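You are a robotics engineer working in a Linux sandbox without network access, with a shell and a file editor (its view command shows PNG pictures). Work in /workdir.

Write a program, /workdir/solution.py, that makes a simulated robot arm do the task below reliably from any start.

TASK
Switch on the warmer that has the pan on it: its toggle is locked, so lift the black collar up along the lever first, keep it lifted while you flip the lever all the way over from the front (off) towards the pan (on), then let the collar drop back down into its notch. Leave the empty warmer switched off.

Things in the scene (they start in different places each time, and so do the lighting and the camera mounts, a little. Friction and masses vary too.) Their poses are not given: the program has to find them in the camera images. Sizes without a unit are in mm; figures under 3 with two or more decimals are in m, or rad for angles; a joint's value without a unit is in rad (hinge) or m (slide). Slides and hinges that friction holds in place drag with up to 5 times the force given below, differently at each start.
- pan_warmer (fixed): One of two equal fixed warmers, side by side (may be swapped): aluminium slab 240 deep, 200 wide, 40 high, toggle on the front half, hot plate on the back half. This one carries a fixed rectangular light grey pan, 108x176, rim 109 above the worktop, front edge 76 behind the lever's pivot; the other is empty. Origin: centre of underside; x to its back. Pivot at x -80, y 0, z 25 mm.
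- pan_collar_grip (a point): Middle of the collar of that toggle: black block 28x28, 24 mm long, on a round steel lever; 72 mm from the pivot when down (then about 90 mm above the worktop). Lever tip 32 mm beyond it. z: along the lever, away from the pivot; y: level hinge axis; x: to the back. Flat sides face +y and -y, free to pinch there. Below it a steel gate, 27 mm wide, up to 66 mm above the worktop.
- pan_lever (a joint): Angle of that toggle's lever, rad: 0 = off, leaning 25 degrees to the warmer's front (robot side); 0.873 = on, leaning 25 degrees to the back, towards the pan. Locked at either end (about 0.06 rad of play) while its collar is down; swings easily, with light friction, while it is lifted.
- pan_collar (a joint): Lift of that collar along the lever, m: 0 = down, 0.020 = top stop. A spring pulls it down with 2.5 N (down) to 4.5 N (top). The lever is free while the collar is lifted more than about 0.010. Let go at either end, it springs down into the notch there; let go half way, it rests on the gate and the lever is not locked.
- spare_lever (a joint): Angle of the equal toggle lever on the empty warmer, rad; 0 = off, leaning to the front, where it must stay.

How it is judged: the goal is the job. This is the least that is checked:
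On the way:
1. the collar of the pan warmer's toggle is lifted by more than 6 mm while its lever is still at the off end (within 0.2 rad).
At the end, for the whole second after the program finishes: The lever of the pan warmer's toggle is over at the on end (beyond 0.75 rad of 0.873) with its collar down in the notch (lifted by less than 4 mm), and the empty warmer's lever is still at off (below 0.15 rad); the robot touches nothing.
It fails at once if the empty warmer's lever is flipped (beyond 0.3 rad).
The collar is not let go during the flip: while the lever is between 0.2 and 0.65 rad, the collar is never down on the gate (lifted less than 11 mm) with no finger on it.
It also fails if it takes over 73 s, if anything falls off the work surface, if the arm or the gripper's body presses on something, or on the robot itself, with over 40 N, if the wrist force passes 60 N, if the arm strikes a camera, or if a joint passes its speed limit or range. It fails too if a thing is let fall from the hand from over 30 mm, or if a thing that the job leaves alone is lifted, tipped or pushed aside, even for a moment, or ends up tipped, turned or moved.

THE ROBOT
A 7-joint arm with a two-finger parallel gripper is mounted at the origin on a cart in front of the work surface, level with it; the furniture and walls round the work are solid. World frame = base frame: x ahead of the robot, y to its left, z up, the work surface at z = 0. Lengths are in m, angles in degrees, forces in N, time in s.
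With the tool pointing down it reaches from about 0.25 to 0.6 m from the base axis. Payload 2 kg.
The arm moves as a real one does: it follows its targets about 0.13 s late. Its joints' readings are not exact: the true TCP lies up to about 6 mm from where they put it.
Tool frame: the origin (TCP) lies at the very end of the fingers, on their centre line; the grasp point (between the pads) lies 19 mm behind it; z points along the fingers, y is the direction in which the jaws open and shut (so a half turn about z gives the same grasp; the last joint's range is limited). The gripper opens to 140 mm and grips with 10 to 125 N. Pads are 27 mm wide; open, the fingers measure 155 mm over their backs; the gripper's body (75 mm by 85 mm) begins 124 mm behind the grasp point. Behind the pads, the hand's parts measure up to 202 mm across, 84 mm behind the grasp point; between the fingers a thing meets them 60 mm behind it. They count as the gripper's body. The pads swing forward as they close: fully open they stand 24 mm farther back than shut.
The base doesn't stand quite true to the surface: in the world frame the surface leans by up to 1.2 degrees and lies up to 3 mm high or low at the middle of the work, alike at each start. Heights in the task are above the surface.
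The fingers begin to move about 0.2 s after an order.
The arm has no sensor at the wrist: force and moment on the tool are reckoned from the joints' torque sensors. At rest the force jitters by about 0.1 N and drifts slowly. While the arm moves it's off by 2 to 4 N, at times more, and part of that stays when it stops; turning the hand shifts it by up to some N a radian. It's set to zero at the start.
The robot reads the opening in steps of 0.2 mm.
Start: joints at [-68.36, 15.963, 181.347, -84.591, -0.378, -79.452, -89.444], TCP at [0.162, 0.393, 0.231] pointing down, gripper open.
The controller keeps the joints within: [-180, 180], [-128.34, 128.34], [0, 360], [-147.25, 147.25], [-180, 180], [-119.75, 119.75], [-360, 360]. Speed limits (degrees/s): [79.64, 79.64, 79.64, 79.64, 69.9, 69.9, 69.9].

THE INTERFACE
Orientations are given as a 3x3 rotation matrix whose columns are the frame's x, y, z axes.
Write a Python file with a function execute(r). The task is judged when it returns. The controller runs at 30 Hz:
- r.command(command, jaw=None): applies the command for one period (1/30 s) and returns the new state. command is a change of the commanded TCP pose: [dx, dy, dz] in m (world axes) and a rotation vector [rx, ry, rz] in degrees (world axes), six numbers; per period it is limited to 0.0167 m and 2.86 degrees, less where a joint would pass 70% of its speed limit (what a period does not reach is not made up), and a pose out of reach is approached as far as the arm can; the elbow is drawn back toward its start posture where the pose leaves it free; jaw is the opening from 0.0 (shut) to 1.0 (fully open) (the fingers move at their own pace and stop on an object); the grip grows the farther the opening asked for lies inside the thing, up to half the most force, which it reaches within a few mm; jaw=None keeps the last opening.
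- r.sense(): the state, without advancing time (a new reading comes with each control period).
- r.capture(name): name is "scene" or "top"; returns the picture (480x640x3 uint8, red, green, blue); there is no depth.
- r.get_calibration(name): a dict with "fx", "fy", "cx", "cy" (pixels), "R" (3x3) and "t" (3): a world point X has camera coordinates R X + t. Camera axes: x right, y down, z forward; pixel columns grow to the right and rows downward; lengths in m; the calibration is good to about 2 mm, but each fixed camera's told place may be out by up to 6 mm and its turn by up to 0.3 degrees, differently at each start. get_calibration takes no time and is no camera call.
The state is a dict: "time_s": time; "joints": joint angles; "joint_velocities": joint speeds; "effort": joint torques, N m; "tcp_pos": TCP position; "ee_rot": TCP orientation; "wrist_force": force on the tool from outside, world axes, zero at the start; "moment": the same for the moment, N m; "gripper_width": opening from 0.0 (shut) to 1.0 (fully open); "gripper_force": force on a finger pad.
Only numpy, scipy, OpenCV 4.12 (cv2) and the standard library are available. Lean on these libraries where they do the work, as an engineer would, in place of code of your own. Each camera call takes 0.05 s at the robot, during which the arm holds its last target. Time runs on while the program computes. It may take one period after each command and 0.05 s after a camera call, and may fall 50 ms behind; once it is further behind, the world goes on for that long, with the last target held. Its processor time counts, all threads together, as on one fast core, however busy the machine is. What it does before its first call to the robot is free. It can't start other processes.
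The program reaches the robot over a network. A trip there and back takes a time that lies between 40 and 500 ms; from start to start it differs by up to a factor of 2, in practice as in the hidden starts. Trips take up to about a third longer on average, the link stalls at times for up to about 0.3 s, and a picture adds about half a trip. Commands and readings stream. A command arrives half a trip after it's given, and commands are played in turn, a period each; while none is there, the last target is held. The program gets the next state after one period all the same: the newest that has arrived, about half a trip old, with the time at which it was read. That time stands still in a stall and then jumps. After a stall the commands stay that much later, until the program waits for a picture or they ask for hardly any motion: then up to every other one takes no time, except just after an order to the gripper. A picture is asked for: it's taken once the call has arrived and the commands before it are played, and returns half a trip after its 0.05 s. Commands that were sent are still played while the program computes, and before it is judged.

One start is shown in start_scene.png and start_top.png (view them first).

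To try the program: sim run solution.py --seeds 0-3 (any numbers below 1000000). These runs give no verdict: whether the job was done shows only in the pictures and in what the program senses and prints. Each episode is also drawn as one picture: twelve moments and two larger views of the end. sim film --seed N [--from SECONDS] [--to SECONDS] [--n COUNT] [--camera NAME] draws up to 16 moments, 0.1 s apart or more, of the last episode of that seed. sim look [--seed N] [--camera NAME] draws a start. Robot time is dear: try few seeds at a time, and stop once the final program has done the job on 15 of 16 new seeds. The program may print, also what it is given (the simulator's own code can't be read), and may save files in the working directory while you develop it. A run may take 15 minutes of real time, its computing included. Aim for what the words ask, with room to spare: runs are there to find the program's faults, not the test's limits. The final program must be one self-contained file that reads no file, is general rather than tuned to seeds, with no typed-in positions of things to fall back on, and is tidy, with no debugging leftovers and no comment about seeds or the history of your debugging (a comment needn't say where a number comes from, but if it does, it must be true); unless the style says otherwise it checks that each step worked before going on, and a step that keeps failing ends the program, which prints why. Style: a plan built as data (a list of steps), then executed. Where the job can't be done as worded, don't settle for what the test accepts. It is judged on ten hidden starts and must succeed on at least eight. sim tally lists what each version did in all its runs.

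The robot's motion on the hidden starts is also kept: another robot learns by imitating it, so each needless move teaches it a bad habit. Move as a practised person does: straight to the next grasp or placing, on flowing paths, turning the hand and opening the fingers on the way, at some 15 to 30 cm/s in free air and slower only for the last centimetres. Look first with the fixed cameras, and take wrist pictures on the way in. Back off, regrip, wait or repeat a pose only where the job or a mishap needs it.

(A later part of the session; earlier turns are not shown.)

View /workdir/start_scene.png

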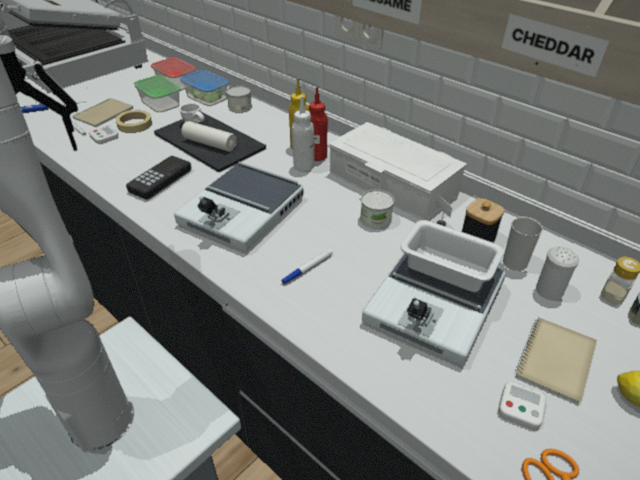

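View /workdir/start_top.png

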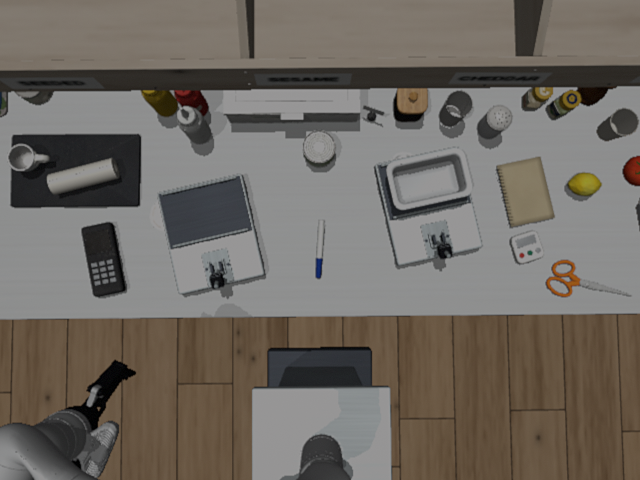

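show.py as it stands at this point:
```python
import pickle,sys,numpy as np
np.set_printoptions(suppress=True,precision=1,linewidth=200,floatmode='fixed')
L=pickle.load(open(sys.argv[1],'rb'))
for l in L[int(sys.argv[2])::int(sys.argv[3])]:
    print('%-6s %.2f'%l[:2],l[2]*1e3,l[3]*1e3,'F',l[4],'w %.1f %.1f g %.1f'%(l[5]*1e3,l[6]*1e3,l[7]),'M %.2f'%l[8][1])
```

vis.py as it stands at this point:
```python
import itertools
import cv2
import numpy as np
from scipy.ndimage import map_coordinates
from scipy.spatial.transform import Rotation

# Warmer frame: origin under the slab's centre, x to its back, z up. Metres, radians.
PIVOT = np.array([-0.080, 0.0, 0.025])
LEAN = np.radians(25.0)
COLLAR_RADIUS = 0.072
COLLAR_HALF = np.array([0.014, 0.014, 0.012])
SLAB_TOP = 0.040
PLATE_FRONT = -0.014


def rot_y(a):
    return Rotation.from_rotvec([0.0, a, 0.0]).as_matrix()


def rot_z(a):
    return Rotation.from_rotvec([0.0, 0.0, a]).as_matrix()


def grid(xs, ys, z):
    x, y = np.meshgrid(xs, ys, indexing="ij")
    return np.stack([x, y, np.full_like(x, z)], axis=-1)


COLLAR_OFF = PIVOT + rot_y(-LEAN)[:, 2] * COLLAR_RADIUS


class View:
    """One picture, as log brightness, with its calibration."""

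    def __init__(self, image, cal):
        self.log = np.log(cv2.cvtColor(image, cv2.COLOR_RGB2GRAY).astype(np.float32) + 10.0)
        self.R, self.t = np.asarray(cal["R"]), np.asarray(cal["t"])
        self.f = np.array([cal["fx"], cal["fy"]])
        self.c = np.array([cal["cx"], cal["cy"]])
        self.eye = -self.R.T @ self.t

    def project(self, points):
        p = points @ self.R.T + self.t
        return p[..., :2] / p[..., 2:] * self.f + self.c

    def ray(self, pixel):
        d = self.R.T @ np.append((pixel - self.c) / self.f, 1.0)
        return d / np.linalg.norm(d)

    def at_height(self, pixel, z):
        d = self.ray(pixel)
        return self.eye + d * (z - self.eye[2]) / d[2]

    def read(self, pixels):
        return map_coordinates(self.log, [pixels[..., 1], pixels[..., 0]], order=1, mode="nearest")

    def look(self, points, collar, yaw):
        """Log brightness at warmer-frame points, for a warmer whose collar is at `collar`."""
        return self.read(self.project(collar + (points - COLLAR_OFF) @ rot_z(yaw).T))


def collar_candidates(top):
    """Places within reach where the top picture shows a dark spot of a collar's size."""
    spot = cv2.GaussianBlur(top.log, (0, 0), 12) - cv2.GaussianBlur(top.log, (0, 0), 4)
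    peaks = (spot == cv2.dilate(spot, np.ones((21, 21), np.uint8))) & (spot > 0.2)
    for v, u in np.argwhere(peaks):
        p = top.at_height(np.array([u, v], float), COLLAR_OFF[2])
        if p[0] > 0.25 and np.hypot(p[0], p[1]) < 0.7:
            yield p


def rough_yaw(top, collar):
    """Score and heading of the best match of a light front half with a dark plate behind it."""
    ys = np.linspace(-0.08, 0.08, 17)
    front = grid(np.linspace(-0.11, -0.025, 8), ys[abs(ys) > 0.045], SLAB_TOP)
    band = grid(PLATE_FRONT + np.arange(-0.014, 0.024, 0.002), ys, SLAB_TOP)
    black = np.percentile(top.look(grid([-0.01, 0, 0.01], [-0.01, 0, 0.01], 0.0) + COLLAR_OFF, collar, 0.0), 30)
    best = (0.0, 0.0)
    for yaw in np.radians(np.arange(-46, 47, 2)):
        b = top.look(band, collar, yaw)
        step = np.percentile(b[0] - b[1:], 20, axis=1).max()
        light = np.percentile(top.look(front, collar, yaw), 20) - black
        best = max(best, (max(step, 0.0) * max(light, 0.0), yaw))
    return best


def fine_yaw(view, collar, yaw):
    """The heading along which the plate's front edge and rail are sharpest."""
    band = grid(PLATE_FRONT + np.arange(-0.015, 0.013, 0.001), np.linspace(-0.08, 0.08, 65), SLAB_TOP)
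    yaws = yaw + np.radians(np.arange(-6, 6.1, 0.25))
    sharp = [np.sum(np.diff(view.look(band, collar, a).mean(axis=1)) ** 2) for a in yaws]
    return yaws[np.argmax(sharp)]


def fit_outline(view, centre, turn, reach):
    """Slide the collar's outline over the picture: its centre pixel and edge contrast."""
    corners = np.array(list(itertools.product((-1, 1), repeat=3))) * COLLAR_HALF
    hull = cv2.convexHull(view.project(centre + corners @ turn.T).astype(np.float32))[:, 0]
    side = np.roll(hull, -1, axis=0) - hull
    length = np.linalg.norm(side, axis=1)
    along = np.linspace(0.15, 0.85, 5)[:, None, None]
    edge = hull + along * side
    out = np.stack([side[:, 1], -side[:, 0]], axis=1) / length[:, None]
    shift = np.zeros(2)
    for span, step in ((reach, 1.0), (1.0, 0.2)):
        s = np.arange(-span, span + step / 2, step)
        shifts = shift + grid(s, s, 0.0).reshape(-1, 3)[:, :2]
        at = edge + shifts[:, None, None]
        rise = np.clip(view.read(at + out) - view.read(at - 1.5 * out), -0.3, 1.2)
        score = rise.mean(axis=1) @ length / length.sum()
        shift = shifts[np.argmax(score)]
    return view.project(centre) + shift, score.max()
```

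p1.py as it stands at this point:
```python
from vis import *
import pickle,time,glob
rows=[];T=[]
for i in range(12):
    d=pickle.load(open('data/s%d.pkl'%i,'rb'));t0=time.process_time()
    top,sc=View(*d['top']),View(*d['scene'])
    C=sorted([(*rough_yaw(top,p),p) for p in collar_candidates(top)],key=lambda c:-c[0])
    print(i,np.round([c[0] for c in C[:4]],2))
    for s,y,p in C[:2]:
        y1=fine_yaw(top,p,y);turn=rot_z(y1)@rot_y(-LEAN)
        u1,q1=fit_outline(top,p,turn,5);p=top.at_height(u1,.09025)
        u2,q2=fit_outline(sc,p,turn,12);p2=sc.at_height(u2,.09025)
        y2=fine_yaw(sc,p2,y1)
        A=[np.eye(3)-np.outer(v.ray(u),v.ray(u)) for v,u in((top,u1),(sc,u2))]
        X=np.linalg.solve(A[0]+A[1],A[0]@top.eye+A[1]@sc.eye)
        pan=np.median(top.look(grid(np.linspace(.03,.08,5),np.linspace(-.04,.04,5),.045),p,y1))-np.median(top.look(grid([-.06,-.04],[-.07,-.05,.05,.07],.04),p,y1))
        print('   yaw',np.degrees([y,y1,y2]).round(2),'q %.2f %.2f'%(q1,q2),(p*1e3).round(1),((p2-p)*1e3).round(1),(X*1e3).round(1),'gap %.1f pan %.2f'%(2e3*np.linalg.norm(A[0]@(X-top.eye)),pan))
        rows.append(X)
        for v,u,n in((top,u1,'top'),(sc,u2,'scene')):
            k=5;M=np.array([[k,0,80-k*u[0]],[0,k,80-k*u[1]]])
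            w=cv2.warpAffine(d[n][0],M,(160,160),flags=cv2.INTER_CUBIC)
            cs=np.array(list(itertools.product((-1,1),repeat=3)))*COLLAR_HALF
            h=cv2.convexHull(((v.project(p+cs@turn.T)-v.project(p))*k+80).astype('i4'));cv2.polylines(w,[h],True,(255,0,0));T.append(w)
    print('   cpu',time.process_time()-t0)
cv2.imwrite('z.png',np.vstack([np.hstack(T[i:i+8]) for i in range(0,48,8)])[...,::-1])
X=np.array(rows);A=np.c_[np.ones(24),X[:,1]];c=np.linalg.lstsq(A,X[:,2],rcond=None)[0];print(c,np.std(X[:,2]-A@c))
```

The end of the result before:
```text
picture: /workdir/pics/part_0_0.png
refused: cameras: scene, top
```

```bash
cd /workdir; cat > solution.py <<'E'
"""Switch on the warmer that carries the pan.

The fixed cameras locate the toggle. The hand comes down over it, pinches the collar's flat
sides, lifts it to its top stop, carries it along the lever's arc and lowers it into the far
notch. The hand stays upright throughout: the collar pivots between the lightly closed pads.
The arm is springy, so the lift and the flip aim a little past their stops.

Units are metres, radians, newtons and seconds.
"""
import itertools
from dataclasses import dataclass
from typing import Callable, Optional

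import cv2
import numpy as np
from scipy.interpolate import BPoly
from scipy.ndimage import map_coordinates
from scipy.spatial.transform import Rotation

# The warmer, in the toggle frame: origin at the lever's pivot, x to the back, z up.
PIVOT_HEIGHT = 0.025
SLAB_TOP = 0.015
PLATE_FRONT = 0.066
LEAN = np.radians(25.0)
OFF, ON = -LEAN, LEAN                       # lever angles from the vertical
COLLAR_RADIUS = 0.072
COLLAR_HALF = np.array([0.014, 0.014, 0.012])
COLLAR_STROKE = 0.020

# The robot.
PERIOD = 1.0 / 30.0
JAW_SPAN = 0.140
HAND_DOWN = np.diag([1.0, -1.0, -1.0])      # tool axes in the toggle frame
UP = np.array([0.0, 0.0, 1.0])

# The motion.
GRASP_DEPTH = 0.018                         # fingertips below the collar's middle
JAW_CLEAR = 0.066
JAW_PINCH = 0.0265                          # about 20 N on the collar
PULL = COLLAR_STROKE + 0.004                # keeps the collar against its top stop
OVERSWING = 0.11                            # keeps the lever against its end stop
CLEAR_HEIGHT = 0.145                        # fingertips above the pivot, clear of the lever
CRUISE, LANDING, ACCELERATION = 0.28, 0.07, 0.6
TURN_RATE = np.radians(42.0)
FORCE_LIMIT = 35.0
PATIENCE = 1.5                              # longer than the link's delay plus a stall
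ATTEMPTS = 3


class Failure(Exception):
    """A step did not work; the message says why."""


# ---------------------------------------------------------------- geometry

def rot_y(angle):
    return Rotation.from_rotvec([0.0, angle, 0.0]).as_matrix()


def rot_z(angle):
    return Rotation.from_rotvec([0.0, 0.0, angle]).as_matrix()


def grid(xs, ys, z):
    x, y = np.meshgrid(xs, ys, indexing="ij")
    return np.stack([x, y, np.full_like(x, z)], axis=-1)


def collar_at(angle, lift=0.0):
    """The collar's middle in the toggle frame, for one or many lever angles and lifts."""
    angle, radius = np.broadcast_arrays(angle, COLLAR_RADIUS + lift)
    return np.stack([radius * np.sin(angle), 0.0 * radius, radius * np.cos(angle)], axis=-1)


class Toggle:
    """A toggle's frame in the world, from its heading and where its collar is when off."""

    def __init__(self, collar, yaw):
        self.collar, self.yaw = collar, yaw
        self.axes = rot_z(yaw)
        self.pivot = collar - self.axes @ collar_at(OFF)

    def world(self, points):
        return self.pivot + points @ self.axes.T

    def hand_for(self, angle, lift):
        """The TCP position that holds the collar at this angle and lift."""
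        return self.world(collar_at(angle, lift) - GRASP_DEPTH * UP)

    def held_at(self, state):
        """The lever angle and collar lift that go with the TCP's measured position."""
        x, _, z = (state["tcp_pos"] + GRASP_DEPTH * UP - self.pivot) @ self.axes
        return np.arctan2(x, z), np.hypot(x, z) - COLLAR_RADIUS


# ---------------------------------------------------------------- seeing

COLLAR_HEIGHT = PIVOT_HEIGHT + collar_at(OFF)[2]
COLLAR_CORNERS = np.array(list(itertools.product((-1, 1), repeat=3))) * COLLAR_HALF
MIN_CONTRAST = 0.25


class View:
    """A picture, as log brightness, with its camera's calibration."""

    def __init__(self, r, name):
        grey = cv2.cvtColor(r.capture(name), cv2.COLOR_RGB2GRAY)
        self.log = np.log(grey.astype(np.float32) + 10.0)
        cal = r.get_calibration(name)
        self.R, self.t = np.asarray(cal["R"]), np.asarray(cal["t"])
        self.f, self.c = np.array([cal["fx"], cal["fy"]]), np.array([cal["cx"], cal["cy"]])
        self.eye = -self.R.T @ self.t

    def project(self, points):
        p = points @ self.R.T + self.t
        return p[..., :2] / p[..., 2:] * self.f + self.c

    def ray(self, pixel):
        d = self.R.T @ np.append((pixel - self.c) / self.f, 1.0)
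        return d / np.linalg.norm(d)

    def at_height(self, pixel, z):
        d = self.ray(pixel)
        return self.eye + d * (z - self.eye[2]) / d[2]

    def read(self, pixels):
        return map_coordinates(self.log, [pixels[..., 1], pixels[..., 0]], order=1, mode="nearest")

    def look(self, toggle, points):
        """Log brightness at points of the toggle frame."""
        return self.read(self.project(toggle.world(points)))


def dark_spots(top):
    """Places within reach where the top picture shows a dark spot of a collar's size."""
    spot = cv2.GaussianBlur(top.log, (0, 0), 12) - cv2.GaussianBlur(top.log, (0, 0), 4)
    peaks = (spot == cv2.dilate(spot, np.ones((21, 21), np.uint8))) & (spot > 0.2)
    points = [top.at_height(np.array([u, v]), COLLAR_HEIGHT) for v, u in np.argwhere(peaks)]
    return [p for p in points if p[0] > 0.25 and np.hypot(p[0], p[1]) < 0.65]


def match_warmer(top, spot):
    """Score and pose of the best match of a light slab around a spot with a dark plate behind."""
    ys = np.linspace(-0.08, 0.08, 17)
    slab = grid(np.linspace(-0.03, 0.055, 8), ys[abs(ys) > 0.045], SLAB_TOP)
    band = grid(PLATE_FRONT + np.arange(-0.014, 0.024, 0.002), ys, SLAB_TOP)
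    near = [-0.01, 0.0, 0.01]
    black = np.percentile(top.read(top.project(spot + grid(near, near, 0.0))), 30)

    def score(toggle):
        rows = top.look(toggle, band)
        step = np.percentile(rows[0] - rows[1:], 20, axis=1).max()
        light = np.percentile(top.look(toggle, slab), 20) - black
        return max(step, 0.0) * max(light, 0.0)

    poses = [Toggle(spot, yaw) for yaw in np.radians(np.arange(-45, 46, 3))]
    return max(((score(pose), pose) for pose in poses), key=lambda match: match[0])


def refine_yaw(top, toggle):
    """The heading along which the hot plate's front edge is sharpest."""
    band = grid(PLATE_FRONT + np.arange(-0.015, 0.013, 0.001), np.linspace(-0.08, 0.08, 65), SLAB_TOP)

    def sharpness(yaw):
        profile = top.look(Toggle(toggle.collar, yaw), band).mean(axis=1)
        return np.sum(np.diff(profile) ** 2)

    return max(toggle.yaw + np.radians(np.arange(-12.0, 12.1, 0.4)), key=sharpness)


def plate_brightness(top, toggle):
    """The hot plate's middle against the slab: about 0 with the pan on it, well below if bare."""
    middle = grid(np.linspace(0.11, 0.16, 6), np.linspace(-0.05, 0.05, 9), SLAB_TOP)
    slab = grid([0.0, 0.02, 0.04], [-0.07, -0.05, 0.05, 0.07], SLAB_TOP)
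    return np.percentile(top.look(toggle, middle), 70) - np.median(top.look(toggle, slab))


def outline_contrast(view, toggle, angle, lift, shifts):
    """How much darker the picture is just inside the collar's outline, for each pixel shift."""
    corners = toggle.world(collar_at(angle, lift) + COLLAR_CORNERS @ rot_y(angle).T)
    hull = cv2.convexHull(view.project(corners).astype(np.float32))[:, 0]
    side = np.roll(hull, -1, axis=0) - hull
    length = np.linalg.norm(side, axis=1)
    outward = np.stack([side[:, 1], -side[:, 0]], axis=1) / length[:, None]
    edge = hull + np.linspace(0.15, 0.85, 5)[:, None, None] * side + shifts[:, None, None]
    rise = np.clip(view.read(edge + outward) - view.read(edge - 1.5 * outward), -0.3, 1.2)
    return rise.mean(axis=1) @ length / length.sum()


def collar_pixel(view, toggle, reach):
    """Where the picture shows the middle of the collar of a toggle that is off."""
    shift = np.zeros(2)
    for span, step in ((reach, 1.0), (1.0, 0.2)):
        steps = np.arange(-span, span + step / 2, step)
        shifts = shift + np.array(list(itertools.product(steps, steps)))
        contrast = outline_contrast(view, toggle, OFF, 0.0, shifts)
        shift = shifts[np.argmax(contrast)]
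    if contrast.max() < MIN_CONTRAST:
        raise Failure("the collar does not show clearly")
    return view.project(toggle.collar) + shift


def find_pan_toggle(r):
    """The pan warmer's toggle: as both cameras place it, and as the scene camera alone does."""
    top, scene = View(r, "top"), View(r, "scene")
    matches = sorted((match_warmer(top, p) for p in dark_spots(top)), key=lambda match: -match[0])
    if len(matches) < 2 or matches[1][0] < 0.25:
        raise Failure("the top picture does not show two warmers")
    bare, laden = sorted((pose for _, pose in matches[:2]), key=lambda t: plate_brightness(top, t))
    if plate_brightness(top, laden) - plate_brightness(top, bare) < 0.15:
        raise Failure("it is not clear which warmer has the pan")

    yaw = refine_yaw(top, laden)
    in_top = collar_pixel(top, Toggle(laden.collar, yaw), 5)
    from_top = top.at_height(in_top, COLLAR_HEIGHT)
    in_scene = collar_pixel(scene, Toggle(from_top, yaw), 12)

    # Least squares over both rays and the collar's known height, which are about equally sure.
    weights = [np.eye(3) - np.outer(d, d) for d in (top.ray(in_top), scene.ray(in_scene))]
    weights.append(np.outer(UP, UP))
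    anchors = (top.eye, scene.eye, from_top)
    collar = np.linalg.solve(sum(weights), sum(w @ a for w, a in zip(weights, anchors)))
    return Toggle(collar, yaw), Toggle(scene.at_height(in_scene, collar[2]), yaw)


def read_toggle(r, scene_toggle):
    """The lever's angle and the collar's lift: down in either notch, or resting on the gate."""
    scene = View(r, "scene")
    rests = [(OFF, 0.0), (ON, 0.0)] + [(a, 0.010) for a in np.linspace(OFF + 0.1, ON - 0.1, 12)]
    steps = np.arange(-1.5, 1.6, 0.5)
    shifts = np.array(list(itertools.product(steps, steps)))
    contrast = [outline_contrast(scene, scene_toggle, *rest, shifts).max() for rest in rests]
    if max(contrast) < MIN_CONTRAST:
        raise Failure("the collar does not show clearly")
    return rests[int(np.argmax(contrast))]


# ---------------------------------------------------------------- planning

@dataclass
class Step:
    name: str
    path: np.ndarray                        # TCP targets, one per period
    jaw: object                             # the opening asked for: one, or one per period
    worked: Optional[Callable] = None       # test on the robot's state before going on
    turn: Optional[Rotation] = None         # hand orientations, one per period; else unchanged
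    further: Optional[np.ndarray] = None    # more path, played only if the test is not met
    holding: bool = False                   # the collar must stay between the pads


def ease(start, end, seconds):
    """From start to end, one value per period, beginning and ending at rest."""
    n = round(seconds / PERIOD)
    share = (1.0 - np.cos(np.pi * np.arange(1, n + 1) / n)) / 2.0
    return start + np.multiply.outer(share, np.subtract(end, start))


def swoop(start, start_rot, goal, goal_rot):
    """One curve that ends straight down on the goal: positions, turns and progress per period."""
    mouth = goal + 0.045 * UP
    over = goal + np.clip(start[2] - goal[2], 0.07, 0.14) * UP
    via = start + 0.6 * (over - start)
    curve = BPoly(np.array([start, via, over, mouth])[:, None], [0.0, 1.0])(np.linspace(0.0, 1.0, 200))
    points = np.vstack([curve, np.linspace(mouth, goal, 31)[1:]])
    ds = np.linalg.norm(np.diff(points, axis=0), axis=1)
    s = np.append(0.0, np.cumsum(ds))
    progress = np.sin(np.pi / 2.0 * np.minimum(s / s[len(curve) - 1], 1.0))
    twist = Rotation.from_matrix(goal_rot @ start_rot.T).as_rotvec()

    # Speed limits: cruise, bends, the turning of base and wrist, and a gentle landing.
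    heading = np.gradient(points, s, axis=0)
    bend = np.linalg.norm(np.gradient(heading, s, axis=0), axis=1)
    base = np.gradient(np.arctan2(points[:, 1], points[:, 0]), s)
    wrist = np.gradient(progress * twist[2], s) - base
    speed = np.minimum.reduce([np.where(s[-1] - s < 0.02, LANDING, CRUISE),
                               np.sqrt(ACCELERATION / (bend + 1e-6)),
                               TURN_RATE / (np.maximum(abs(base), abs(wrist)) + 1e-6)])
    speed[[0, -1]] = 0.0
    reachable = speed ** 2 + 2.0 * ACCELERATION * abs(s[:, None] - s)
    speed = np.sqrt(reachable.min(axis=1))
    t = np.append(0.0, np.cumsum(2.0 * ds / (speed[1:] + speed[:-1])))

    ticks = np.arange(PERIOD, t[-1] + PERIOD, PERIOD)
    path = np.stack([np.interp(ticks, t, axis) for axis in points.T], axis=1)
    progress = np.interp(ticks, t, progress)
    return path, Rotation.from_rotvec(np.outer(progress, twist)) * Rotation.from_matrix(start_rot), progress


def grips_collar(state):
    width = state["gripper_width"] * JAW_SPAN
    return state["gripper_force"] > 8.0 and abs(width - 2.0 * COLLAR_HALF[1]) < 0.004


def jaws_clear(state):
    return state["gripper_width"] * JAW_SPAN > 0.040


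def plan_rise(toggle, start):
    goal = np.append(start[:2], max(start[2], toggle.pivot[2] + CLEAR_HEIGHT))
    return Step("rise clear of the lever", ease(start, goal, 0.8), JAW_CLEAR,
                worked=lambda state: state["tcp_pos"][2] > goal[2] - 0.03)


def plan_switch(arm, toggle, angle, lift):
    """The steps that take the toggle from this lever angle and collar lift to locked on."""
    hand = toggle.hand_for
    grasp = hand(angle, lift)
    reach, turn, progress = swoop(arm.position, arm.rotation, grasp, toggle.axes @ HAND_DOWN)
    past_on = ON + OVERSWING
    lower = hand(ease(past_on, ON + 0.04, 0.6), ease(PULL, 0.003, 0.6))
    return [
        Step("reach for the collar", reach, arm.jaw + (JAW_CLEAR - arm.jaw) * progress, turn=turn),
        Step("pinch the collar", grasp[None], JAW_PINCH, worked=grips_collar),
        Step("lift the collar", hand(angle, ease(lift, PULL, 0.7)), JAW_PINCH, holding=True,
             worked=lambda state: toggle.held_at(state)[1] > 0.015,
             further=hand(angle, ease(PULL, PULL + 0.005, 0.5))),
        Step("flip the lever", hand(ease(angle, past_on, 1.6), PULL), JAW_PINCH, holding=True,
             worked=lambda state: toggle.held_at(state)[0] > ON - 0.05,
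             further=hand(ease(past_on, past_on + OVERSWING, 0.7), PULL)),
        Step("lower the collar into its notch", lower, JAW_PINCH, holding=True),
        Step("let go", lower[-1:], JAW_CLEAR, worked=jaws_clear),
        plan_rise(toggle, lower[-1]),
    ]


def plan_back_off(arm, toggle):
    """The steps that unload the arm where it stands and free the hand, after a mishap."""
    here = arm.state["tcp_pos"] - arm.give
    return [
        Step("ease off", ease(arm.position, here, 0.4), arm.jaw),
        Step("let go", here[None], JAW_CLEAR, worked=jaws_clear),
        plan_rise(toggle, here),
    ]


# ---------------------------------------------------------------- executing

class Arm:
    """Plays steps, keeping track of the commanded pose."""

    def __init__(self, r):
        self.r = r
        self.state = r.sense()
        self.position = np.array(self.state["tcp_pos"])
        self.rotation = np.array(self.state["ee_rot"])
        self.jaw = self.state["gripper_width"] * JAW_SPAN
        self.give = np.zeros(3)             # sideways offset that centres the hand on the collar

    def run(self, steps):
        for step in steps:
            jaws = np.broadcast_to(step.jaw, len(step.path))
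            turns = itertools.repeat(self.rotation) if step.turn is None else step.turn.as_matrix()
            for position, rotation, jaw in zip(step.path, turns, jaws):
                self.tick(step, position, rotation, jaw)
            if step.worked is None or self.confirm(step):
                continue
            if step.further is not None:
                for position in step.further:
                    self.tick(step, position, self.rotation, self.jaw)
                if self.confirm(step):
                    continue
            raise Failure(f"could not {step.name}")

    def confirm(self, step):
        """Hold the target until the delayed readings show that the step worked."""
        for _ in range(round(PATIENCE / PERIOD)):
            if step.worked(self.state):
                return True
            self.tick(step, self.position, self.rotation, self.jaw)
        return False

    def tick(self, step, position, rotation, jaw):
        move = position - self.position
        if step.holding:
            # The pinch draws the springy arm sideways onto the collar; the target follows it.
            across = self.rotation[:, 1]
            drawn = (self.state["tcp_pos"] - self.position - self.give) @ across
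            self.give += 0.1 * drawn * across
            move = move + 0.1 * drawn * across
        turn = Rotation.from_matrix(rotation @ self.rotation.T).as_rotvec(degrees=True)
        self.state = self.r.command(np.append(move, turn), min(jaw / JAW_SPAN, 1.0))
        self.position, self.rotation, self.jaw = position, rotation, jaw
        if step.holding and self.state["gripper_force"] < 2.0:
            raise Failure(f"lost the collar while trying to {step.name}")
        if step.name != "ease off" and np.linalg.norm(self.state["wrist_force"]) > FORCE_LIMIT:
            raise Failure(f"too much force while trying to {step.name}")


def with_retries(look):
    """The result of a look, which is taken again if it fails."""
    for _ in range(ATTEMPTS - 1):
        try:
            return look()
        except Failure as why:
            print(f"Looking again: {why}.")
    return look()


def switch_on(r):
    toggle, scene_toggle = with_retries(lambda: find_pan_toggle(r))
    arm = Arm(r)
    rest = (OFF, 0.0)
    for _ in range(ATTEMPTS):
        try:
            arm.run(plan_switch(arm, toggle, *rest))
        except Failure as why:
            print(f"Backing off: {why}.")
            arm.run(plan_back_off(arm, toggle))
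        rest = with_retries(lambda: read_toggle(r, scene_toggle))
        if rest == (ON, 0.0):
            return
        print("The toggle is not locked on yet.")
    raise Failure(f"the toggle is not locked on after {ATTEMPTS} attempts")


def execute(r):
    try:
        switch_on(r)
        print("The pan's warmer is switched on and its collar is down.")
    except Failure as why:
        print(f"Giving up: {why}.")
E
python3 - <<'E'
s=open('/workdir/solution.py').read()
s=s.replace('''    holding: bool = False                   # the collar must stay between the pads
''','''    holding: bool = False                   # the collar must stay between the pads
    force_limit: float = FORCE_LIMIT
''').replace('''step.name != "ease off" and np.linalg.norm(self.state["wrist_force"]) > FORCE_LIMIT''','''np.linalg.norm(self.state["wrist_force"]) > step.force_limit''').replace('''here, 0.4), arm.jaw),''','''here, 0.4), arm.jaw, force_limit=np.inf,
             worked=lambda state: np.linalg.norm(state["wrist_force"]) < FORCE_LIMIT - 10.0),''')
open('/workdir/solution.py','w').write(s)
E
cat > off.py <<'E'
import pickle,time,numpy as np,solution as S,kin
class R:
    def __init__(s,d):s.d=d
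    def capture(s,n):return s.d[n][0]
    def get_calibration(s,n):return s.d[n][1]
    def sense(s):return s.d['s']
for i in range(12):
    r=R(pickle.load(open('data/s%d.pkl'%i,'rb')));t0=time.process_time()
    t,ts=S.find_pan_toggle(r);a=S.Arm(r);P=S.plan_switch(a,t,S.OFF,0.);cpu=time.process_time()-t0
    q=kin.q0;Q=[q]
    for p,Rm in zip(P[0].path,P[0].turn.as_matrix()):
        q,e=kin.ik(q,p,Rm);Q.append(q)
    v=np.linalg.norm(np.diff(P[0].path,axis=0),axis=1)*30
    print(i,t.collar.round(4),round(np.degrees(t.yaw),1),S.read_toggle(r,ts),'cpu %.2f T %.2f vmax %.2f'%(cpu,len(v)/30,v.max()),(np.degrees(abs(np.diff(Q,axis=0)).max(0))*30).round())
    if i<2:print(v[::3].round(2))
E
python3 off.py
```

```text
0 [0.4428 0.219  0.09  ] -13.8 (np.float64(-0.4363323129985824), 0.0) cpu 0.09 T 2.23 vmax 0.28 [37. 20.  1. 20.  0. 33. 42.]
[0.03 0.09 0.15 0.21 0.22 0.23 0.25 0.27 0.28 0.28 0.28 0.28 0.28 0.26
 0.22 0.2  0.22 0.17 0.11 0.07 0.07 0.06 0.02]
1 [ 0.413  -0.2399  0.0902] 12.8 (np.float64(-0.4363323129985824), 0.0) cpu 0.09 T 3.63 vmax 0.28 [42. 30.  0. 30.  1. 29. 25.]
[0.04 0.09 0.15 0.21 0.27 0.28 0.28 0.28 0.26 0.25 0.23 0.23 0.22 0.22
 0.22 0.22 0.22 0.23 0.24 0.25 0.27 0.28 0.28 0.28 0.28 0.28 0.28 0.28
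 0.22 0.17 0.16 0.16 0.1  0.07 0.07 0.05 0.  ]
2 [0.4128 0.2204 0.0893] -12.0 (np.float64(-0.4363323129985824), 0.0) cpu 0.08 T 2.17 vmax 0.28 [38. 17.  1. 21.  0. 35. 42.]
3 [ 0.3967 -0.2244  0.0914] 2.6 (np.float64(-0.4363323129985824), 0.0) cpu 0.09 T 3.57 vmax 0.28 [43. 29.  0. 30.  1. 29. 22.]
4 [0.4545 0.2374 0.0889] -12.4 (np.float64(-0.4363323129985824), 0.0) cpu 0.09 T 2.23 vmax 0.28 [36. 21.  1. 20.  0. 32. 42.]
5 [ 0.3968 -0.2096  0.0912] -6.4 (np.float64(-0.4363323129985824), 0.0) cpu 0.09 T 3.50 vmax 0.28 [42. 29.  0. 30.  1. 30. 20.]
6 [0.428  0.2037 0.091 ] -3.4 (np.float64(-0.4363323129985824), 0.0) cpu 0.07 T 2.17 vmax 0.28 [39. 18.  1. 20.  0. 34. 41.]
7 [ 0.4139 -0.161   0.0886] -7.8 (np.float64(-0.4363323129985824), 0.0) cpu 0.11 T 3.30 vmax 0.28 [42. 27.  1. 28.  1. 30. 17.]
8 [0.4169 0.2401 0.0897] 8.2 (np.float64(-0.4363323129985824), 0.0) cpu 0.08 T 2.07 vmax 0.28 [38. 18.  0. 21.  0. 35. 33.]
9 [ 0.4454 -0.1828  0.0898] 7.8 (np.float64(-0.4363323129985824), 0.0) cpu 0.07 T 3.40 vmax 0.28 [42. 28.  0. 27.  1. 29. 21.]
10 [0.4624 0.207  0.0911] -10.0 (np.float64(-0.4363323129985824), 0.0) cpu 0.07 T 2.27 vmax 0.28 [38. 21.  1. 20.  0. 32. 42.]
11 [0.3948 0.2366 0.0894] -13.2 (np.float64(-0.4363323129985824), 0.0) cpu 0.10 T 2.17 vmax 0.28 [37. 16.  1. 22.  0. 36. 42.]
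```

```bash
cd /workdir; cat > tail.py <<'E'

import pickle
_tick=Arm.tick;LOG=[];G={};_find=find_pan_toggle;_exec=execute
def find_pan_toggle(r):
    G['t'],G['s']=_find(r);return G['t'],G['s']
def tick(self,step,p,R,j):
    try:_tick(self,step,p,R,j)
    finally:
        t=G['t'];s=self.state
        LOG.append((step.name.split()[0],s['time_s'],*t.held_at({'tcp_pos':p}),*t.held_at(s),*(s['wrist_force']@t.axes),self.give@t.axes[:,1],(s['tcp_pos']-t.pivot)@t.axes[:,1],s['gripper_width']*140,s['gripper_force']))
Arm.tick=tick
class Rec:
    def __init__(s,r):s.r=r;s.im=[]
    def __getattr__(s,k):return getattr(s.r,k)
    def capture(s,n):
        a=s.r.capture(n);s.im.append((n,a,s.r.get_calibration(n)));return a
def execute(r):
    r=Rec(r);_exec(r);t=G['t']
    name='/workdir/data/r_%d_%d.pkl'%(t.collar[0]*1e4,t.collar[1]*1e4)
    pickle.dump((LOG,r.im,(G['s'].collar,G['s'].yaw)),open(name,'wb'));print(name,round(np.degrees(t.yaw),1))
E
cat > show.py <<'E'
import pickle,sys,numpy as np
L=pickle.load(open(sys.argv[1],'rb'))[0]
i0=[l[0] for l in L].index('pinch');k=i0+[l[11] for l in L[i0:]].index(next(l[11] for l in L[i0:] if l[11]<60))-2
F0=np.array(L[k][6:9])
for l in L[i0::int(sys.argv[2])]:
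    F=np.array(l[6:9])-F0;a=l[4]
    print('%-6s %.2f cmd %.2f %5.1f meas %.3f %5.1f  Fr %5.1f Ft %5.1f Fy %5.1f give %.1f y %.1f w %.1f g %.1f'%(l[0],l[1],l[2]+.436,l[3]*1e3,l[4]+.436,l[5]*1e3,F[0]*np.sin(a)+F[2]*np.cos(a),F[0]*np.cos(a)-F[2]*np.sin(a),F[1],l[9]*1e3,l[10]*1e3,l[11],l[12]))
E
cat solution.py tail.py > dev.py; sim run dev.py --seeds 1-3 | tee out.txt; for f in $(grep -o '/workdir/data/r_.*pkl' out.txt); do echo $f; python3 show.py $f 4; done
```

```text
seed 1: ran (11.77 s, 0.1 s of it while the program computed)
  peaks (forces smoothed over 0.04 s; joint_speed as a share of its limit): {'wrist_N': 14.12, 'joint_speed': 0.52}
  printed:
    The pan's warmer is switched on and its collar is down.
    /workdir/data/r_4130_-2399.pkl 12.8
seed 2: ran (11.71 s, 0.09 s of it while the program computed)
  peaks (forces smoothed over 0.04 s; joint_speed as a share of its limit): {'wrist_N': 15.83, 'joint_speed': 0.53}
  printed:
    The pan's warmer is switched on and its collar is down.
    /workdir/data/r_4127_2203.pkl -12.0
seed 3: ran (13.79 s, 0.09 s of it while the program computed)
  peaks (forces smoothed over 0.04 s; joint_speed as a share of its limit): {'wrist_N': 17.34, 'joint_speed': 0.52}
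  printed:
    The pan's warmer is switched on and its collar is down.
    /workdir/data/r_3963_-2246.pkl 2.6
seed 1 drawn, picture: /workdir/pics/film_16_1.png
seed 2 drawn, picture: /workdir/pics/film_16_2.png
seed 3 drawn, picture: /workdir/pics/film_16_3.png
3 run
/workdir/data/r_4130_-2399.pkl
pinch  4.53 cmd -0.00   0.0 meas 0.096  20.6  Fr  -2.6 Ft  -1.4 Fy   1.1 give 0.0 y 0.0 w 66.1 g 0.0
pinch  4.67 cmd -0.00   0.0 meas 0.054  10.3  Fr  -0.5 Ft  -0.5 Fy   1.8 give 0.0 y 0.1 w 66.1 g 0.0
pinch  4.80 cmd -0.00   0.0 meas 0.016   3.1  Fr  -1.2 Ft   0.9 Fy   2.1 give 0.0 y 0.1 w 66.1 g 0.0
pinch  4.94 cmd -0.00   0.0 meas -0.003   0.2  Fr  -0.1 Ft   0.5 Fy   0.4 give 0.0 y 0.2 w 66.1 g 0.0
pinch  5.08 cmd -0.00   0.0 meas -0.003  -0.1  Fr  -0.1 Ft   0.2 Fy   0.2 give 0.0 y 0.1 w 49.9 g 0.0
lift   5.21 cmd -0.00   0.1 meas 0.004   1.3  Fr  -3.5 Ft   0.2 Fy  -6.7 give -0.7 y -6.8 w 27.3 g 21.7
lift   5.33 cmd -0.00   3.2 meas 0.004   1.2  Fr  -3.2 Ft   0.0 Fy  -6.0 give -2.8 y -6.9 w 27.3 g 21.9
lift   5.47 cmd -0.00   9.3 meas 0.004   1.1  Fr  -2.9 Ft   0.0 Fy  -6.2 give -4.2 y -6.9 w 27.3 g 21.9
lift   5.58 cmd -0.00  16.4 meas 0.003   1.2  Fr  -2.9 Ft   0.1 Fy  -5.4 give -5.1 y -7.0 w 27.3 g 21.9
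lift   5.74 cmd -0.00  21.9 meas 0.003   3.5  Fr  -2.8 Ft  -0.3 Fy  -3.4 give -5.8 y -7.2 w 27.3 g 21.9
lift   5.88 cmd -0.00  24.0 meas 0.003   8.7  Fr  -4.9 Ft  -1.3 Fy  -2.4 give -6.3 y -7.3 w 27.3 g 21.8
lift   5.99 cmd -0.00  24.0 meas 0.003  14.4  Fr  -4.0 Ft  -2.8 Fy  -0.9 give -6.7 y -7.4 w 27.3 g 21.9
flip   6.13 cmd 0.01  24.0 meas 0.003  20.2  Fr  -6.6 Ft  -1.6 Fy  -0.3 give -6.9 y -7.4 w 27.3 g 21.9
flip   6.28 cmd 0.05  24.0 meas 0.003  21.4  Fr -15.1 Ft  -2.9 Fy  -1.8 give -7.1 y -7.4 w 27.3 g 21.9
flip   6.41 cmd 0.12  24.0 meas 0.003  21.4  Fr -13.6 Ft  -3.0 Fy  -1.1 give -7.2 y -7.4 w 27.3 g 22.1
flip   6.54 cmd 0.22  24.0 meas 0.007  21.4  Fr -14.1 Ft  -3.6 Fy  -0.9 give -7.3 y -7.5 w 27.3 g 22.1
flip   6.67 cmd 0.33  24.0 meas 0.021  21.4  Fr -13.2 Ft  -5.9 Fy  -0.6 give -7.3 y -7.5 w 27.3 g 22.2
flip   6.80 cmd 0.46  24.0 meas 0.055  21.4  Fr -10.6 Ft  -6.2 Fy  -0.3 give -7.4 y -7.4 w 27.3 g 23.0
flip   6.94 cmd 0.59  24.0 meas 0.145  21.4  Fr  -6.1 Ft  -4.6 Fy   1.2 give -7.4 y -7.3 w 27.3 g 23.5
flip   7.07 cmd 0.71  24.0 meas 0.249  21.2  Fr  -5.9 Ft  -6.5 Fy  -1.1 give -7.3 y -7.3 w 27.3 g 23.3
flip   7.21 cmd 0.81  24.0 meas 0.381  20.5  Fr  -5.3 Ft  -7.6 Fy   0.9 give -7.3 y -7.3 w 27.3 g 23.1
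flip   7.31 cmd 0.90  24.0 meas 0.478  20.0  Fr  -5.0 Ft  -7.2 Fy   2.3 give -7.3 y -7.3 w 27.3 g 23.0
flip   7.47 cmd 0.96  24.0 meas 0.627  19.2  Fr  -7.1 Ft  -7.1 Fy   2.7 give -7.3 y -7.3 w 27.3 g 23.0
flip   7.61 cmd 0.98  24.0 meas 0.748  18.7  Fr  -6.5 Ft  -4.8 Fy   3.2 give -7.3 y -7.3 w 27.3 g 22.9
flip   7.74 cmd 0.98  24.0 meas 0.839  18.5  Fr  -3.8 Ft  -4.4 Fy   1.6 give -7.3 y -7.3 w 27.3 g 22.9
lower  7.87 cmd 0.97  21.5 meas 0.900  18.4  Fr  -5.0 Ft  -4.0 Fy   1.9 give -7.3 y -7.3 w 27.3 g 22.8
lower  7.98 cmd 0.95  15.3 meas 0.905  17.1  Fr  -3.9 Ft -10.4 Fy   1.7 give -7.3 y -7.4 w 27.3 g 23.2
lower  8.12 cmd 0.93   8.2 meas 0.906  16.6  Fr  -3.6 Ft -10.8 Fy   2.4 give -7.4 y -7.5 w 27.3 g 23.3
lower  8.27 cmd 0.91   3.6 meas 0.904  15.1  Fr  -4.3 Ft  -9.5 Fy   3.1 give -7.4 y -7.5 w 27.3 g 23.2
let    8.39 cmd 0.91   3.0 meas 0.901  11.4  Fr  -4.1 Ft  -5.5 Fy   2.4 give -7.4 y -7.5 w 27.3 g 22.9
let    8.54 cmd 0.91   3.0 meas 0.897   5.5  Fr  -4.0 Ft  -2.0 Fy   1.8 give -7.4 y -7.5 w 27.3 g 22.6
let    8.68 cmd 0.91   3.0 meas 0.896   3.9  Fr   4.2 Ft  -4.8 Fy   3.2 give -7.4 y -7.5 w 27.3 g 22.9
let    8.80 cmd 0.91   3.0 meas 0.896   4.0  Fr   3.7 Ft  -4.6 Fy   3.6 give -7.4 y -7.6 w 27.3 g 22.7
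let    8.93 cmd 0.91   3.0 meas 0.907   3.6  Fr  -0.6 Ft  -0.6 Fy   1.6 give -7.4 y -7.7 w 47.5 g 0.0
rise   9.06 cmd 0.88   8.8 meas 0.911   3.2  Fr  -1.1 Ft  -0.1 Fy   1.7 give -7.4 y -7.5 w 66.1 g 0.0
rise   9.18 cmd 0.80  25.0 meas 0.912   3.1  Fr  -0.9 Ft  -0.2 Fy   1.0 give -7.4 y -7.5 w 66.1 g 0.0
rise   9.34 cmd 0.73  47.9 meas 0.910   3.2  Fr  -1.1 Ft  -0.2 Fy   1.3 give -7.4 y -7.4 w 66.1 g 0.0
rise   9.46 cmd 0.68  71.1 meas 0.882   6.9  Fr  -2.1 Ft   1.4 Fy   0.5 give -7.4 y -7.1 w 66.1 g 0.0
rise   9.61 cmd 0.65  88.3 meas 0.803  22.6  Fr  -0.8 Ft   0.3 Fy   1.5 give -7.4 y -7.1 w 66.1 g 0.0
rise   9.74 cmd 0.64  94.6 meas 0.734  44.6  Fr  -1.0 Ft  -0.3 Fy   1.2 give -7.4 y -7.3 w 66.1 g 0.0
rise   9.88 cmd 0.64  94.6 meas 0.686  67.9  Fr  -3.0 Ft  -0.8 Fy   1.9 give -7.4 y -7.5 w 66.1 g 0.0
/workdir/data/r_4127_2203.pkl
pinch  3.42 cmd -0.00   0.0 meas 0.161  39.4  Fr  -2.6 Ft   0.7 Fy  -0.3 give 0.0 y -0.2 w 66.1 g 0.0
pinch  3.52 cmd -0.00   0.0 meas 0.118  25.5  Fr  -1.4 Ft   0.4 Fy  -1.8 give 0.0 y -0.5 w 66.1 g 0.0
pinch  3.67 cmd -0.00   0.0 meas 0.065  12.5  Fr  -1.4 Ft  -0.1 Fy  -0.6 give 0.0 y -0.3 w 66.1 g 0.0
pinch  3.80 cmd -0.00   0.0 meas 0.027   4.7  Fr   0.9 Ft  -0.3 Fy   0.2 give 0.0 y -0.2 w 66.1 g 0.0
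pinch  3.95 cmd -0.00   0.0 meas -0.001   0.4  Fr   0.5 Ft  -0.2 Fy   0.2 give 0.0 y -0.2 w 66.1 g 0.0
pinch  4.07 cmd -0.00   0.0 meas -0.003  -0.1  Fr  -0.0 Ft   0.6 Fy   0.1 give 0.0 y -0.1 w 54.1 g 0.0
pinch  4.18 cmd -0.00   0.0 meas -0.006   0.1  Fr  10.9 Ft   1.6 Fy -11.1 give 0.0 y -1.6 w 27.7 g 10.8
lift   4.35 cmd -0.00   2.1 meas -0.002   0.2  Fr   4.7 Ft   0.2 Fy  -2.6 give -0.7 y -2.0 w 27.3 g 21.1
lift   4.48 cmd -0.00   7.6 meas -0.002   0.2  Fr   4.7 Ft   0.4 Fy  -2.6 give -1.1 y -2.0 w 27.3 g 21.1
lift   4.61 cmd -0.00  14.7 meas -0.002   0.2  Fr   4.7 Ft   0.4 Fy  -2.5 give -1.4 y -2.0 w 27.3 g 21.1
lift   4.74 cmd -0.00  20.8 meas -0.002   0.3  Fr   3.2 Ft   0.4 Fy  -1.9 give -1.6 y -2.0 w 27.3 g 21.0
lift   4.84 cmd -0.00  23.9 meas -0.002   0.7  Fr  -2.0 Ft   0.3 Fy  -0.3 give -1.8 y -2.1 w 27.3 g 20.8
lift   4.98 cmd -0.00  24.0 meas -0.002   4.7  Fr  -4.1 Ft   0.3 Fy  -0.1 give -1.9 y -2.1 w 27.3 g 20.8
lift   5.15 cmd -0.00  24.0 meas -0.000  12.8  Fr  -5.3 Ft  -0.0 Fy  -0.7 give -2.0 y -2.1 w 27.3 g 20.8
flip   5.28 cmd 0.00  24.0 meas 0.001  18.8  Fr  -5.3 Ft  -1.2 Fy  -0.0 give -2.0 y -2.1 w 27.3 g 20.7
flip   5.41 cmd 0.04  24.0 meas 0.001  20.8  Fr -15.5 Ft  -2.2 Fy   2.5 give -2.1 y -2.2 w 27.3 g 20.5
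flip   5.53 cmd 0.10  24.0 meas 0.001  20.8  Fr -14.7 Ft  -1.9 Fy   2.7 give -2.1 y -2.2 w 27.3 g 20.6
flip   5.67 cmd 0.19  24.0 meas 0.001  20.8  Fr -14.2 Ft  -1.7 Fy   2.8 give -2.2 y -2.2 w 27.3 g 20.6
flip   5.81 cmd 0.30  24.0 meas 0.002  20.8  Fr -14.2 Ft  -2.5 Fy   2.9 give -2.2 y -2.3 w 27.3 g 20.6
flip   5.90 cmd 0.43  24.0 meas 0.006  20.8  Fr -14.2 Ft  -4.7 Fy   3.5 give -2.2 y -2.3 w 27.3 g 20.5
flip   6.07 cmd 0.56  24.0 meas 0.035  20.9  Fr -12.5 Ft  -6.9 Fy   3.4 give -2.3 y -2.6 w 27.3 g 20.5
flip   6.21 cmd 0.68  24.0 meas 0.109  21.0  Fr  -9.2 Ft  -5.6 Fy   1.6 give -2.4 y -2.6 w 27.3 g 20.6
flip   6.33 cmd 0.79  24.0 meas 0.205  21.1  Fr  -7.3 Ft  -3.5 Fy  -0.1 give -2.4 y -2.5 w 27.3 g 20.7
flip   6.48 cmd 0.88  24.0 meas 0.342  20.9  Fr  -6.8 Ft  -7.4 Fy  -0.2 give -2.4 y -2.4 w 27.3 g 20.5
flip   6.62 cmd 0.94  24.0 meas 0.470  20.4  Fr  -6.7 Ft  -6.3 Fy   0.8 give -2.4 y -2.5 w 27.3 g 20.4
flip   6.75 cmd 0.98  24.0 meas 0.598  19.8  Fr  -5.7 Ft  -3.0 Fy   0.9 give -2.5 y -2.5 w 27.3 g 20.3
flip   6.88 cmd 0.98  24.0 meas 0.709  19.4  Fr  -4.4 Ft  -4.2 Fy   1.2 give -2.5 y -2.5 w 27.3 g 20.3
flip   7.01 cmd 0.98  24.0 meas 0.810  19.1  Fr  -4.0 Ft  -4.9 Fy  -1.3 give -2.5 y -2.6 w 27.3 g 20.3
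lower  7.14 cmd 0.98  22.6 meas 0.886  18.9  Fr  -5.3 Ft  -4.3 Fy   0.9 give -2.5 y -2.6 w 27.3 g 20.4
lower  7.28 cmd 0.96  17.1 meas 0.917  18.0  Fr  -5.7 Ft -11.5 Fy  -1.2 give -2.5 y -2.6 w 27.3 g 20.6
lower  7.41 cmd 0.94   9.9 meas 0.918  17.3  Fr  -5.9 Ft -11.6 Fy  -0.4 give -2.5 y -2.5 w 27.3 g 20.6
lower  7.54 cmd 0.92   4.4 meas 0.918  17.3  Fr  -6.1 Ft -11.4 Fy  -0.7 give -2.5 y -2.5 w 27.3 g 20.6
let    7.68 cmd 0.91   3.0 meas 0.917  16.6  Fr  -6.0 Ft  -9.6 Fy  -1.2 give -2.5 y -2.5 w 27.3 g 20.5
let    7.77 cmd 0.91   3.0 meas 0.915  14.8  Fr  -5.6 Ft  -7.2 Fy  -0.5 give -2.5 y -2.5 w 27.3 g 20.5
let    7.94 cmd 0.91   3.0 meas 0.912   8.5  Fr  -3.5 Ft  -0.5 Fy  -0.9 give -2.5 y -2.6 w 27.3 g 20.3
let    8.03 cmd 0.91   3.0 meas 0.910   5.0  Fr  -3.5 Ft   1.8 Fy   0.3 give -2.5 y -2.7 w 27.3 g 20.3
let    8.22 cmd 0.91   3.0 meas 0.910   4.4  Fr   4.6 Ft  -2.5 Fy  -0.2 give -2.5 y -2.7 w 27.3 g 21.0
let    8.34 cmd 0.91   3.0 meas 0.912   4.2  Fr  -0.4 Ft   0.3 Fy   0.3 give -2.5 y -2.5 w 37.1 g 0.0
rise   8.44 cmd 0.89   6.3 meas 0.912   3.4  Fr   0.1 Ft   1.3 Fy   0.4 give -2.5 y -2.5 w 62.1 g 0.0
rise   8.60 cmd 0.82  20.2 meas 0.912   3.1  Fr  -0.2 Ft   1.3 Fy  -0.1 give -2.5 y -2.5 w 66.1 g 0.0
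rise   8.74 cmd 0.74  41.9 meas 0.912   3.0  Fr  -0.2 Ft   1.3 Fy  -0.2 give -2.5 y -2.5 w 66.1 g 0.0
rise   8.87 cmd 0.69  65.6 meas 0.912   3.0  Fr  -0.0 Ft   1.4 Fy  -0.2 give -2.5 y -2.5 w 66.1 g 0.0
rise   9.02 cmd 0.66  84.9 meas 0.894   5.2  Fr  -1.4 Ft   0.7 Fy  -0.9 give -2.5 y -2.7 w 66.1 g 0.0
rise   9.13 cmd 0.64  94.2 meas 0.840  14.1  Fr  -2.8 Ft   0.5 Fy  -2.0 give -2.5 y -2.9 w 66.1 g 0.0
rise   9.28 cmd 0.64  94.6 meas 0.758  35.8  Fr  -1.5 Ft   1.3 Fy  -1.0 give -2.5 y -2.7 w 66.1 g 0.0
rise   9.36 cmd 0.64  94.6 meas 0.723  49.0  Fr   0.1 Ft  -0.2 Fy   1.3 give -2.5 y -2.6 w 66.1 g 0.0
/workdir/data/r_3963_-2246.pkl
pinch  4.96 cmd -0.00   0.0 meas 0.184  52.8  Fr  -0.3 Ft  -2.4 Fy  -0.6 give 0.0 y 1.5 w 66.1 g 0.0
pinch  5.04 cmd -0.00   0.0 meas 0.157  39.4  Fr  -0.4 Ft  -0.5 Fy  -0.6 give 0.0 y -0.2 w 66.1 g 0.0
pinch  5.21 cmd -0.00   0.0 meas 0.092  19.6  Fr  -0.2 Ft  -2.7 Fy   1.2 give 0.0 y -0.0 w 66.1 g 0.0
pinch  5.37 cmd -0.00   0.0 meas 0.045   8.4  Fr   1.0 Ft  -1.6 Fy  -0.1 give 0.0 y 0.0 w 66.1 g 0.0
pinch  5.50 cmd -0.00   0.0 meas 0.008   1.9  Fr   0.0 Ft  -1.2 Fy  -0.8 give 0.0 y 0.1 w 66.1 g 0.0
pinch  5.58 cmd -0.00   0.0 meas -0.002   0.4  Fr   0.2 Ft  -0.3 Fy   0.4 give 0.0 y 0.1 w 66.1 g 0.0
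pinch  5.75 cmd -0.00   0.0 meas -0.003  -0.1  Fr   0.1 Ft   0.2 Fy   0.1 give 0.0 y 0.0 w 43.7 g 0.0
lift   5.89 cmd -0.00   0.5 meas -0.000   0.2  Fr  -0.4 Ft  -0.6 Fy  -0.9 give -0.2 y -1.0 w 27.3 g 22.3
lift   6.04 cmd -0.00   4.5 meas -0.000   0.2  Fr  -0.4 Ft  -0.6 Fy  -0.8 give -0.4 y -1.0 w 27.3 g 22.3
lift   6.17 cmd -0.00  11.1 meas -0.000   0.2  Fr  -0.4 Ft  -0.5 Fy  -0.7 give -0.6 y -1.0 w 27.3 g 22.3
lift   6.28 cmd -0.00  18.0 meas -0.000   0.2  Fr  -0.4 Ft  -0.4 Fy  -0.8 give -0.7 y -1.0 w 27.3 g 22.3
lift   6.42 cmd -0.00  22.8 meas -0.000   0.2  Fr  -0.6 Ft  -0.5 Fy  -0.8 give -0.8 y -1.0 w 27.3 g 22.3
lift   6.53 cmd -0.00  24.0 meas -0.001   0.6  Fr  -2.8 Ft  -0.4 Fy  -0.4 give -0.9 y -1.0 w 27.3 g 22.2
lift   6.67 cmd -0.00  24.0 meas -0.001   4.0  Fr  -1.7 Ft   0.0 Fy  -0.2 give -0.9 y -0.9 w 27.3 g 22.3
lift   6.81 cmd -0.00  24.0 meas -0.000  10.5  Fr  -3.1 Ft  -2.7 Fy  -0.3 give -0.9 y -0.9 w 27.3 g 22.3
flip   6.96 cmd 0.00  24.0 meas 0.000  17.7  Fr  -4.1 Ft  -3.3 Fy  -0.4 give -0.9 y -0.8 w 27.3 g 22.3
flip   7.08 cmd 0.03  24.0 meas 0.001  20.8  Fr -16.2 Ft  -3.1 Fy  -4.0 give -0.9 y -0.7 w 27.3 g 22.1
flip   7.22 cmd 0.08  24.0 meas 0.000  20.8  Fr -15.5 Ft  -2.0 Fy  -4.0 give -0.8 y -0.7 w 27.3 g 22.2
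flip   7.32 cmd 0.17  24.0 meas 0.000  20.8  Fr -14.8 Ft  -2.1 Fy  -3.9 give -0.8 y -0.7 w 27.3 g 22.3
flip   7.44 cmd 0.27  24.0 meas 0.001  20.8  Fr -14.7 Ft  -2.1 Fy  -4.0 give -0.7 y -0.7 w 27.3 g 22.3
flip   7.62 cmd 0.40  24.0 meas 0.001  20.8  Fr -14.8 Ft  -3.2 Fy  -4.1 give -0.7 y -0.7 w 27.3 g 22.3
flip   7.72 cmd 0.52  24.0 meas 0.007  20.8  Fr -14.6 Ft  -3.9 Fy  -3.6 give -0.7 y -0.7 w 27.3 g 22.3
flip   7.90 cmd 0.65  24.0 meas 0.039  20.8  Fr -12.3 Ft  -8.1 Fy  -3.5 give -0.7 y -0.6 w 27.3 g 22.4
flip   8.04 cmd 0.76  24.0 meas 0.118  20.9  Fr  -6.0 Ft  -7.7 Fy  -1.1 give -0.7 y -0.7 w 27.3 g 22.5
flip   8.18 cmd 0.86  24.0 meas 0.225  21.0  Fr  -5.7 Ft  -8.1 Fy  -1.8 give -0.7 y -0.8 w 27.3 g 22.4
flip   8.28 cmd 0.93  24.0 meas 0.317  20.7  Fr  -4.6 Ft  -7.8 Fy   0.5 give -0.7 y -0.8 w 27.3 g 22.2
flip   8.43 cmd 0.97  24.0 meas 0.470  20.0  Fr  -4.8 Ft  -8.2 Fy   0.1 give -0.8 y -0.8 w 27.3 g 22.1
flip   8.57 cmd 0.98  24.0 meas 0.598  19.3  Fr  -6.0 Ft  -6.5 Fy   1.8 give -0.8 y -0.9 w 27.3 g 22.0
flip   8.68 cmd 0.98  24.0 meas 0.695  18.9  Fr  -4.9 Ft  -7.8 Fy   1.0 give -0.8 y -0.9 w 27.3 g 22.0
flip   8.82 cmd 0.98  24.0 meas 0.809  18.5  Fr  -5.6 Ft  -6.9 Fy   1.3 give -0.9 y -1.0 w 27.3 g 21.9
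lower  8.97 cmd 0.98  22.6 meas 0.891  18.4  Fr  -4.8 Ft  -5.6 Fy   1.5 give -0.9 y -1.0 w 27.3 g 21.9
lower  9.09 cmd 0.96  17.1 meas 0.902  17.0  Fr  -5.9 Ft -14.1 Fy   2.5 give -1.0 y -1.2 w 27.3 g 22.3
lower  9.22 cmd 0.94   9.9 meas 0.903  16.2  Fr  -5.3 Ft -15.5 Fy   2.4 give -1.1 y -1.2 w 27.3 g 22.4
lower  9.36 cmd 0.92   4.4 meas 0.903  16.3  Fr  -5.5 Ft -15.7 Fy   2.5 give -1.1 y -1.3 w 27.3 g 22.4
let    9.47 cmd 0.91   3.0 meas 0.903  16.3  Fr  -5.5 Ft -15.5 Fy   2.5 give -1.2 y -1.3 w 27.3 g 22.4
let    9.62 cmd 0.91   3.0 meas 0.901  15.0  Fr  -4.6 Ft -13.0 Fy   2.3 give -1.2 y -1.3 w 27.3 g 22.3
let    9.76 cmd 0.91   3.0 meas 0.899  11.1  Fr  -3.2 Ft  -8.6 Fy   0.8 give -1.2 y -1.3 w 27.3 g 22.1
let    9.90 cmd 0.91   3.0 meas 0.895   5.6  Fr  -3.4 Ft  -4.6 Fy   0.4 give -1.2 y -1.3 w 27.3 g 21.9
let    10.00 cmd 0.91   3.0 meas 0.894   3.4  Fr   5.4 Ft  -7.9 Fy   2.0 give -1.2 y -1.3 w 27.3 g 22.5
let    10.17 cmd 0.91   3.0 meas 0.894   3.5  Fr   4.8 Ft  -6.8 Fy   2.1 give -1.2 y -1.3 w 27.3 g 22.3
let    10.29 cmd 0.91   3.0 meas 0.907   3.4  Fr   0.1 Ft  -1.8 Fy  -0.6 give -1.2 y -1.4 w 47.5 g 0.0
rise   10.44 cmd 0.88   8.8 meas 0.912   3.1  Fr  -1.0 Ft  -2.7 Fy   0.0 give -1.2 y -1.2 w 66.1 g 0.0
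rise   10.57 cmd 0.80  25.0 meas 0.912   3.0  Fr  -0.9 Ft  -2.8 Fy   0.1 give -1.2 y -1.2 w 66.1 g 0.0
rise   10.71 cmd 0.73  47.9 meas 0.912   3.0  Fr  -0.9 Ft  -2.7 Fy   0.0 give -1.2 y -1.2 w 66.1 g 0.0
rise   10.81 cmd 0.68  71.1 meas 0.912   3.0  Fr  -0.9 Ft  -2.7 Fy   0.0 give -1.2 y -1.2 w 66.1 g 0.0
rise   10.95 cmd 0.65  88.3 meas 0.909   3.3  Fr  -1.9 Ft  -2.2 Fy   0.4 give -1.2 y -1.1 w 66.1 g 0.0
rise   11.08 cmd 0.64  94.6 meas 0.870   8.7  Fr  -1.8 Ft  -0.3 Fy   0.4 give -1.2 y -0.9 w 66.1 g 0.0
rise   11.21 cmd 0.64  94.6 meas 0.803  22.6  Fr  -1.3 Ft  -1.5 Fy  -0.9 give -1.2 y -0.9 w 66.1 g 0.0
rise   11.34 cmd 0.64  94.6 meas 0.734  44.6  Fr  -0.3 Ft  -1.0 Fy   1.4 give -1.2 y -1.1 w 66.1 g 0.0
```

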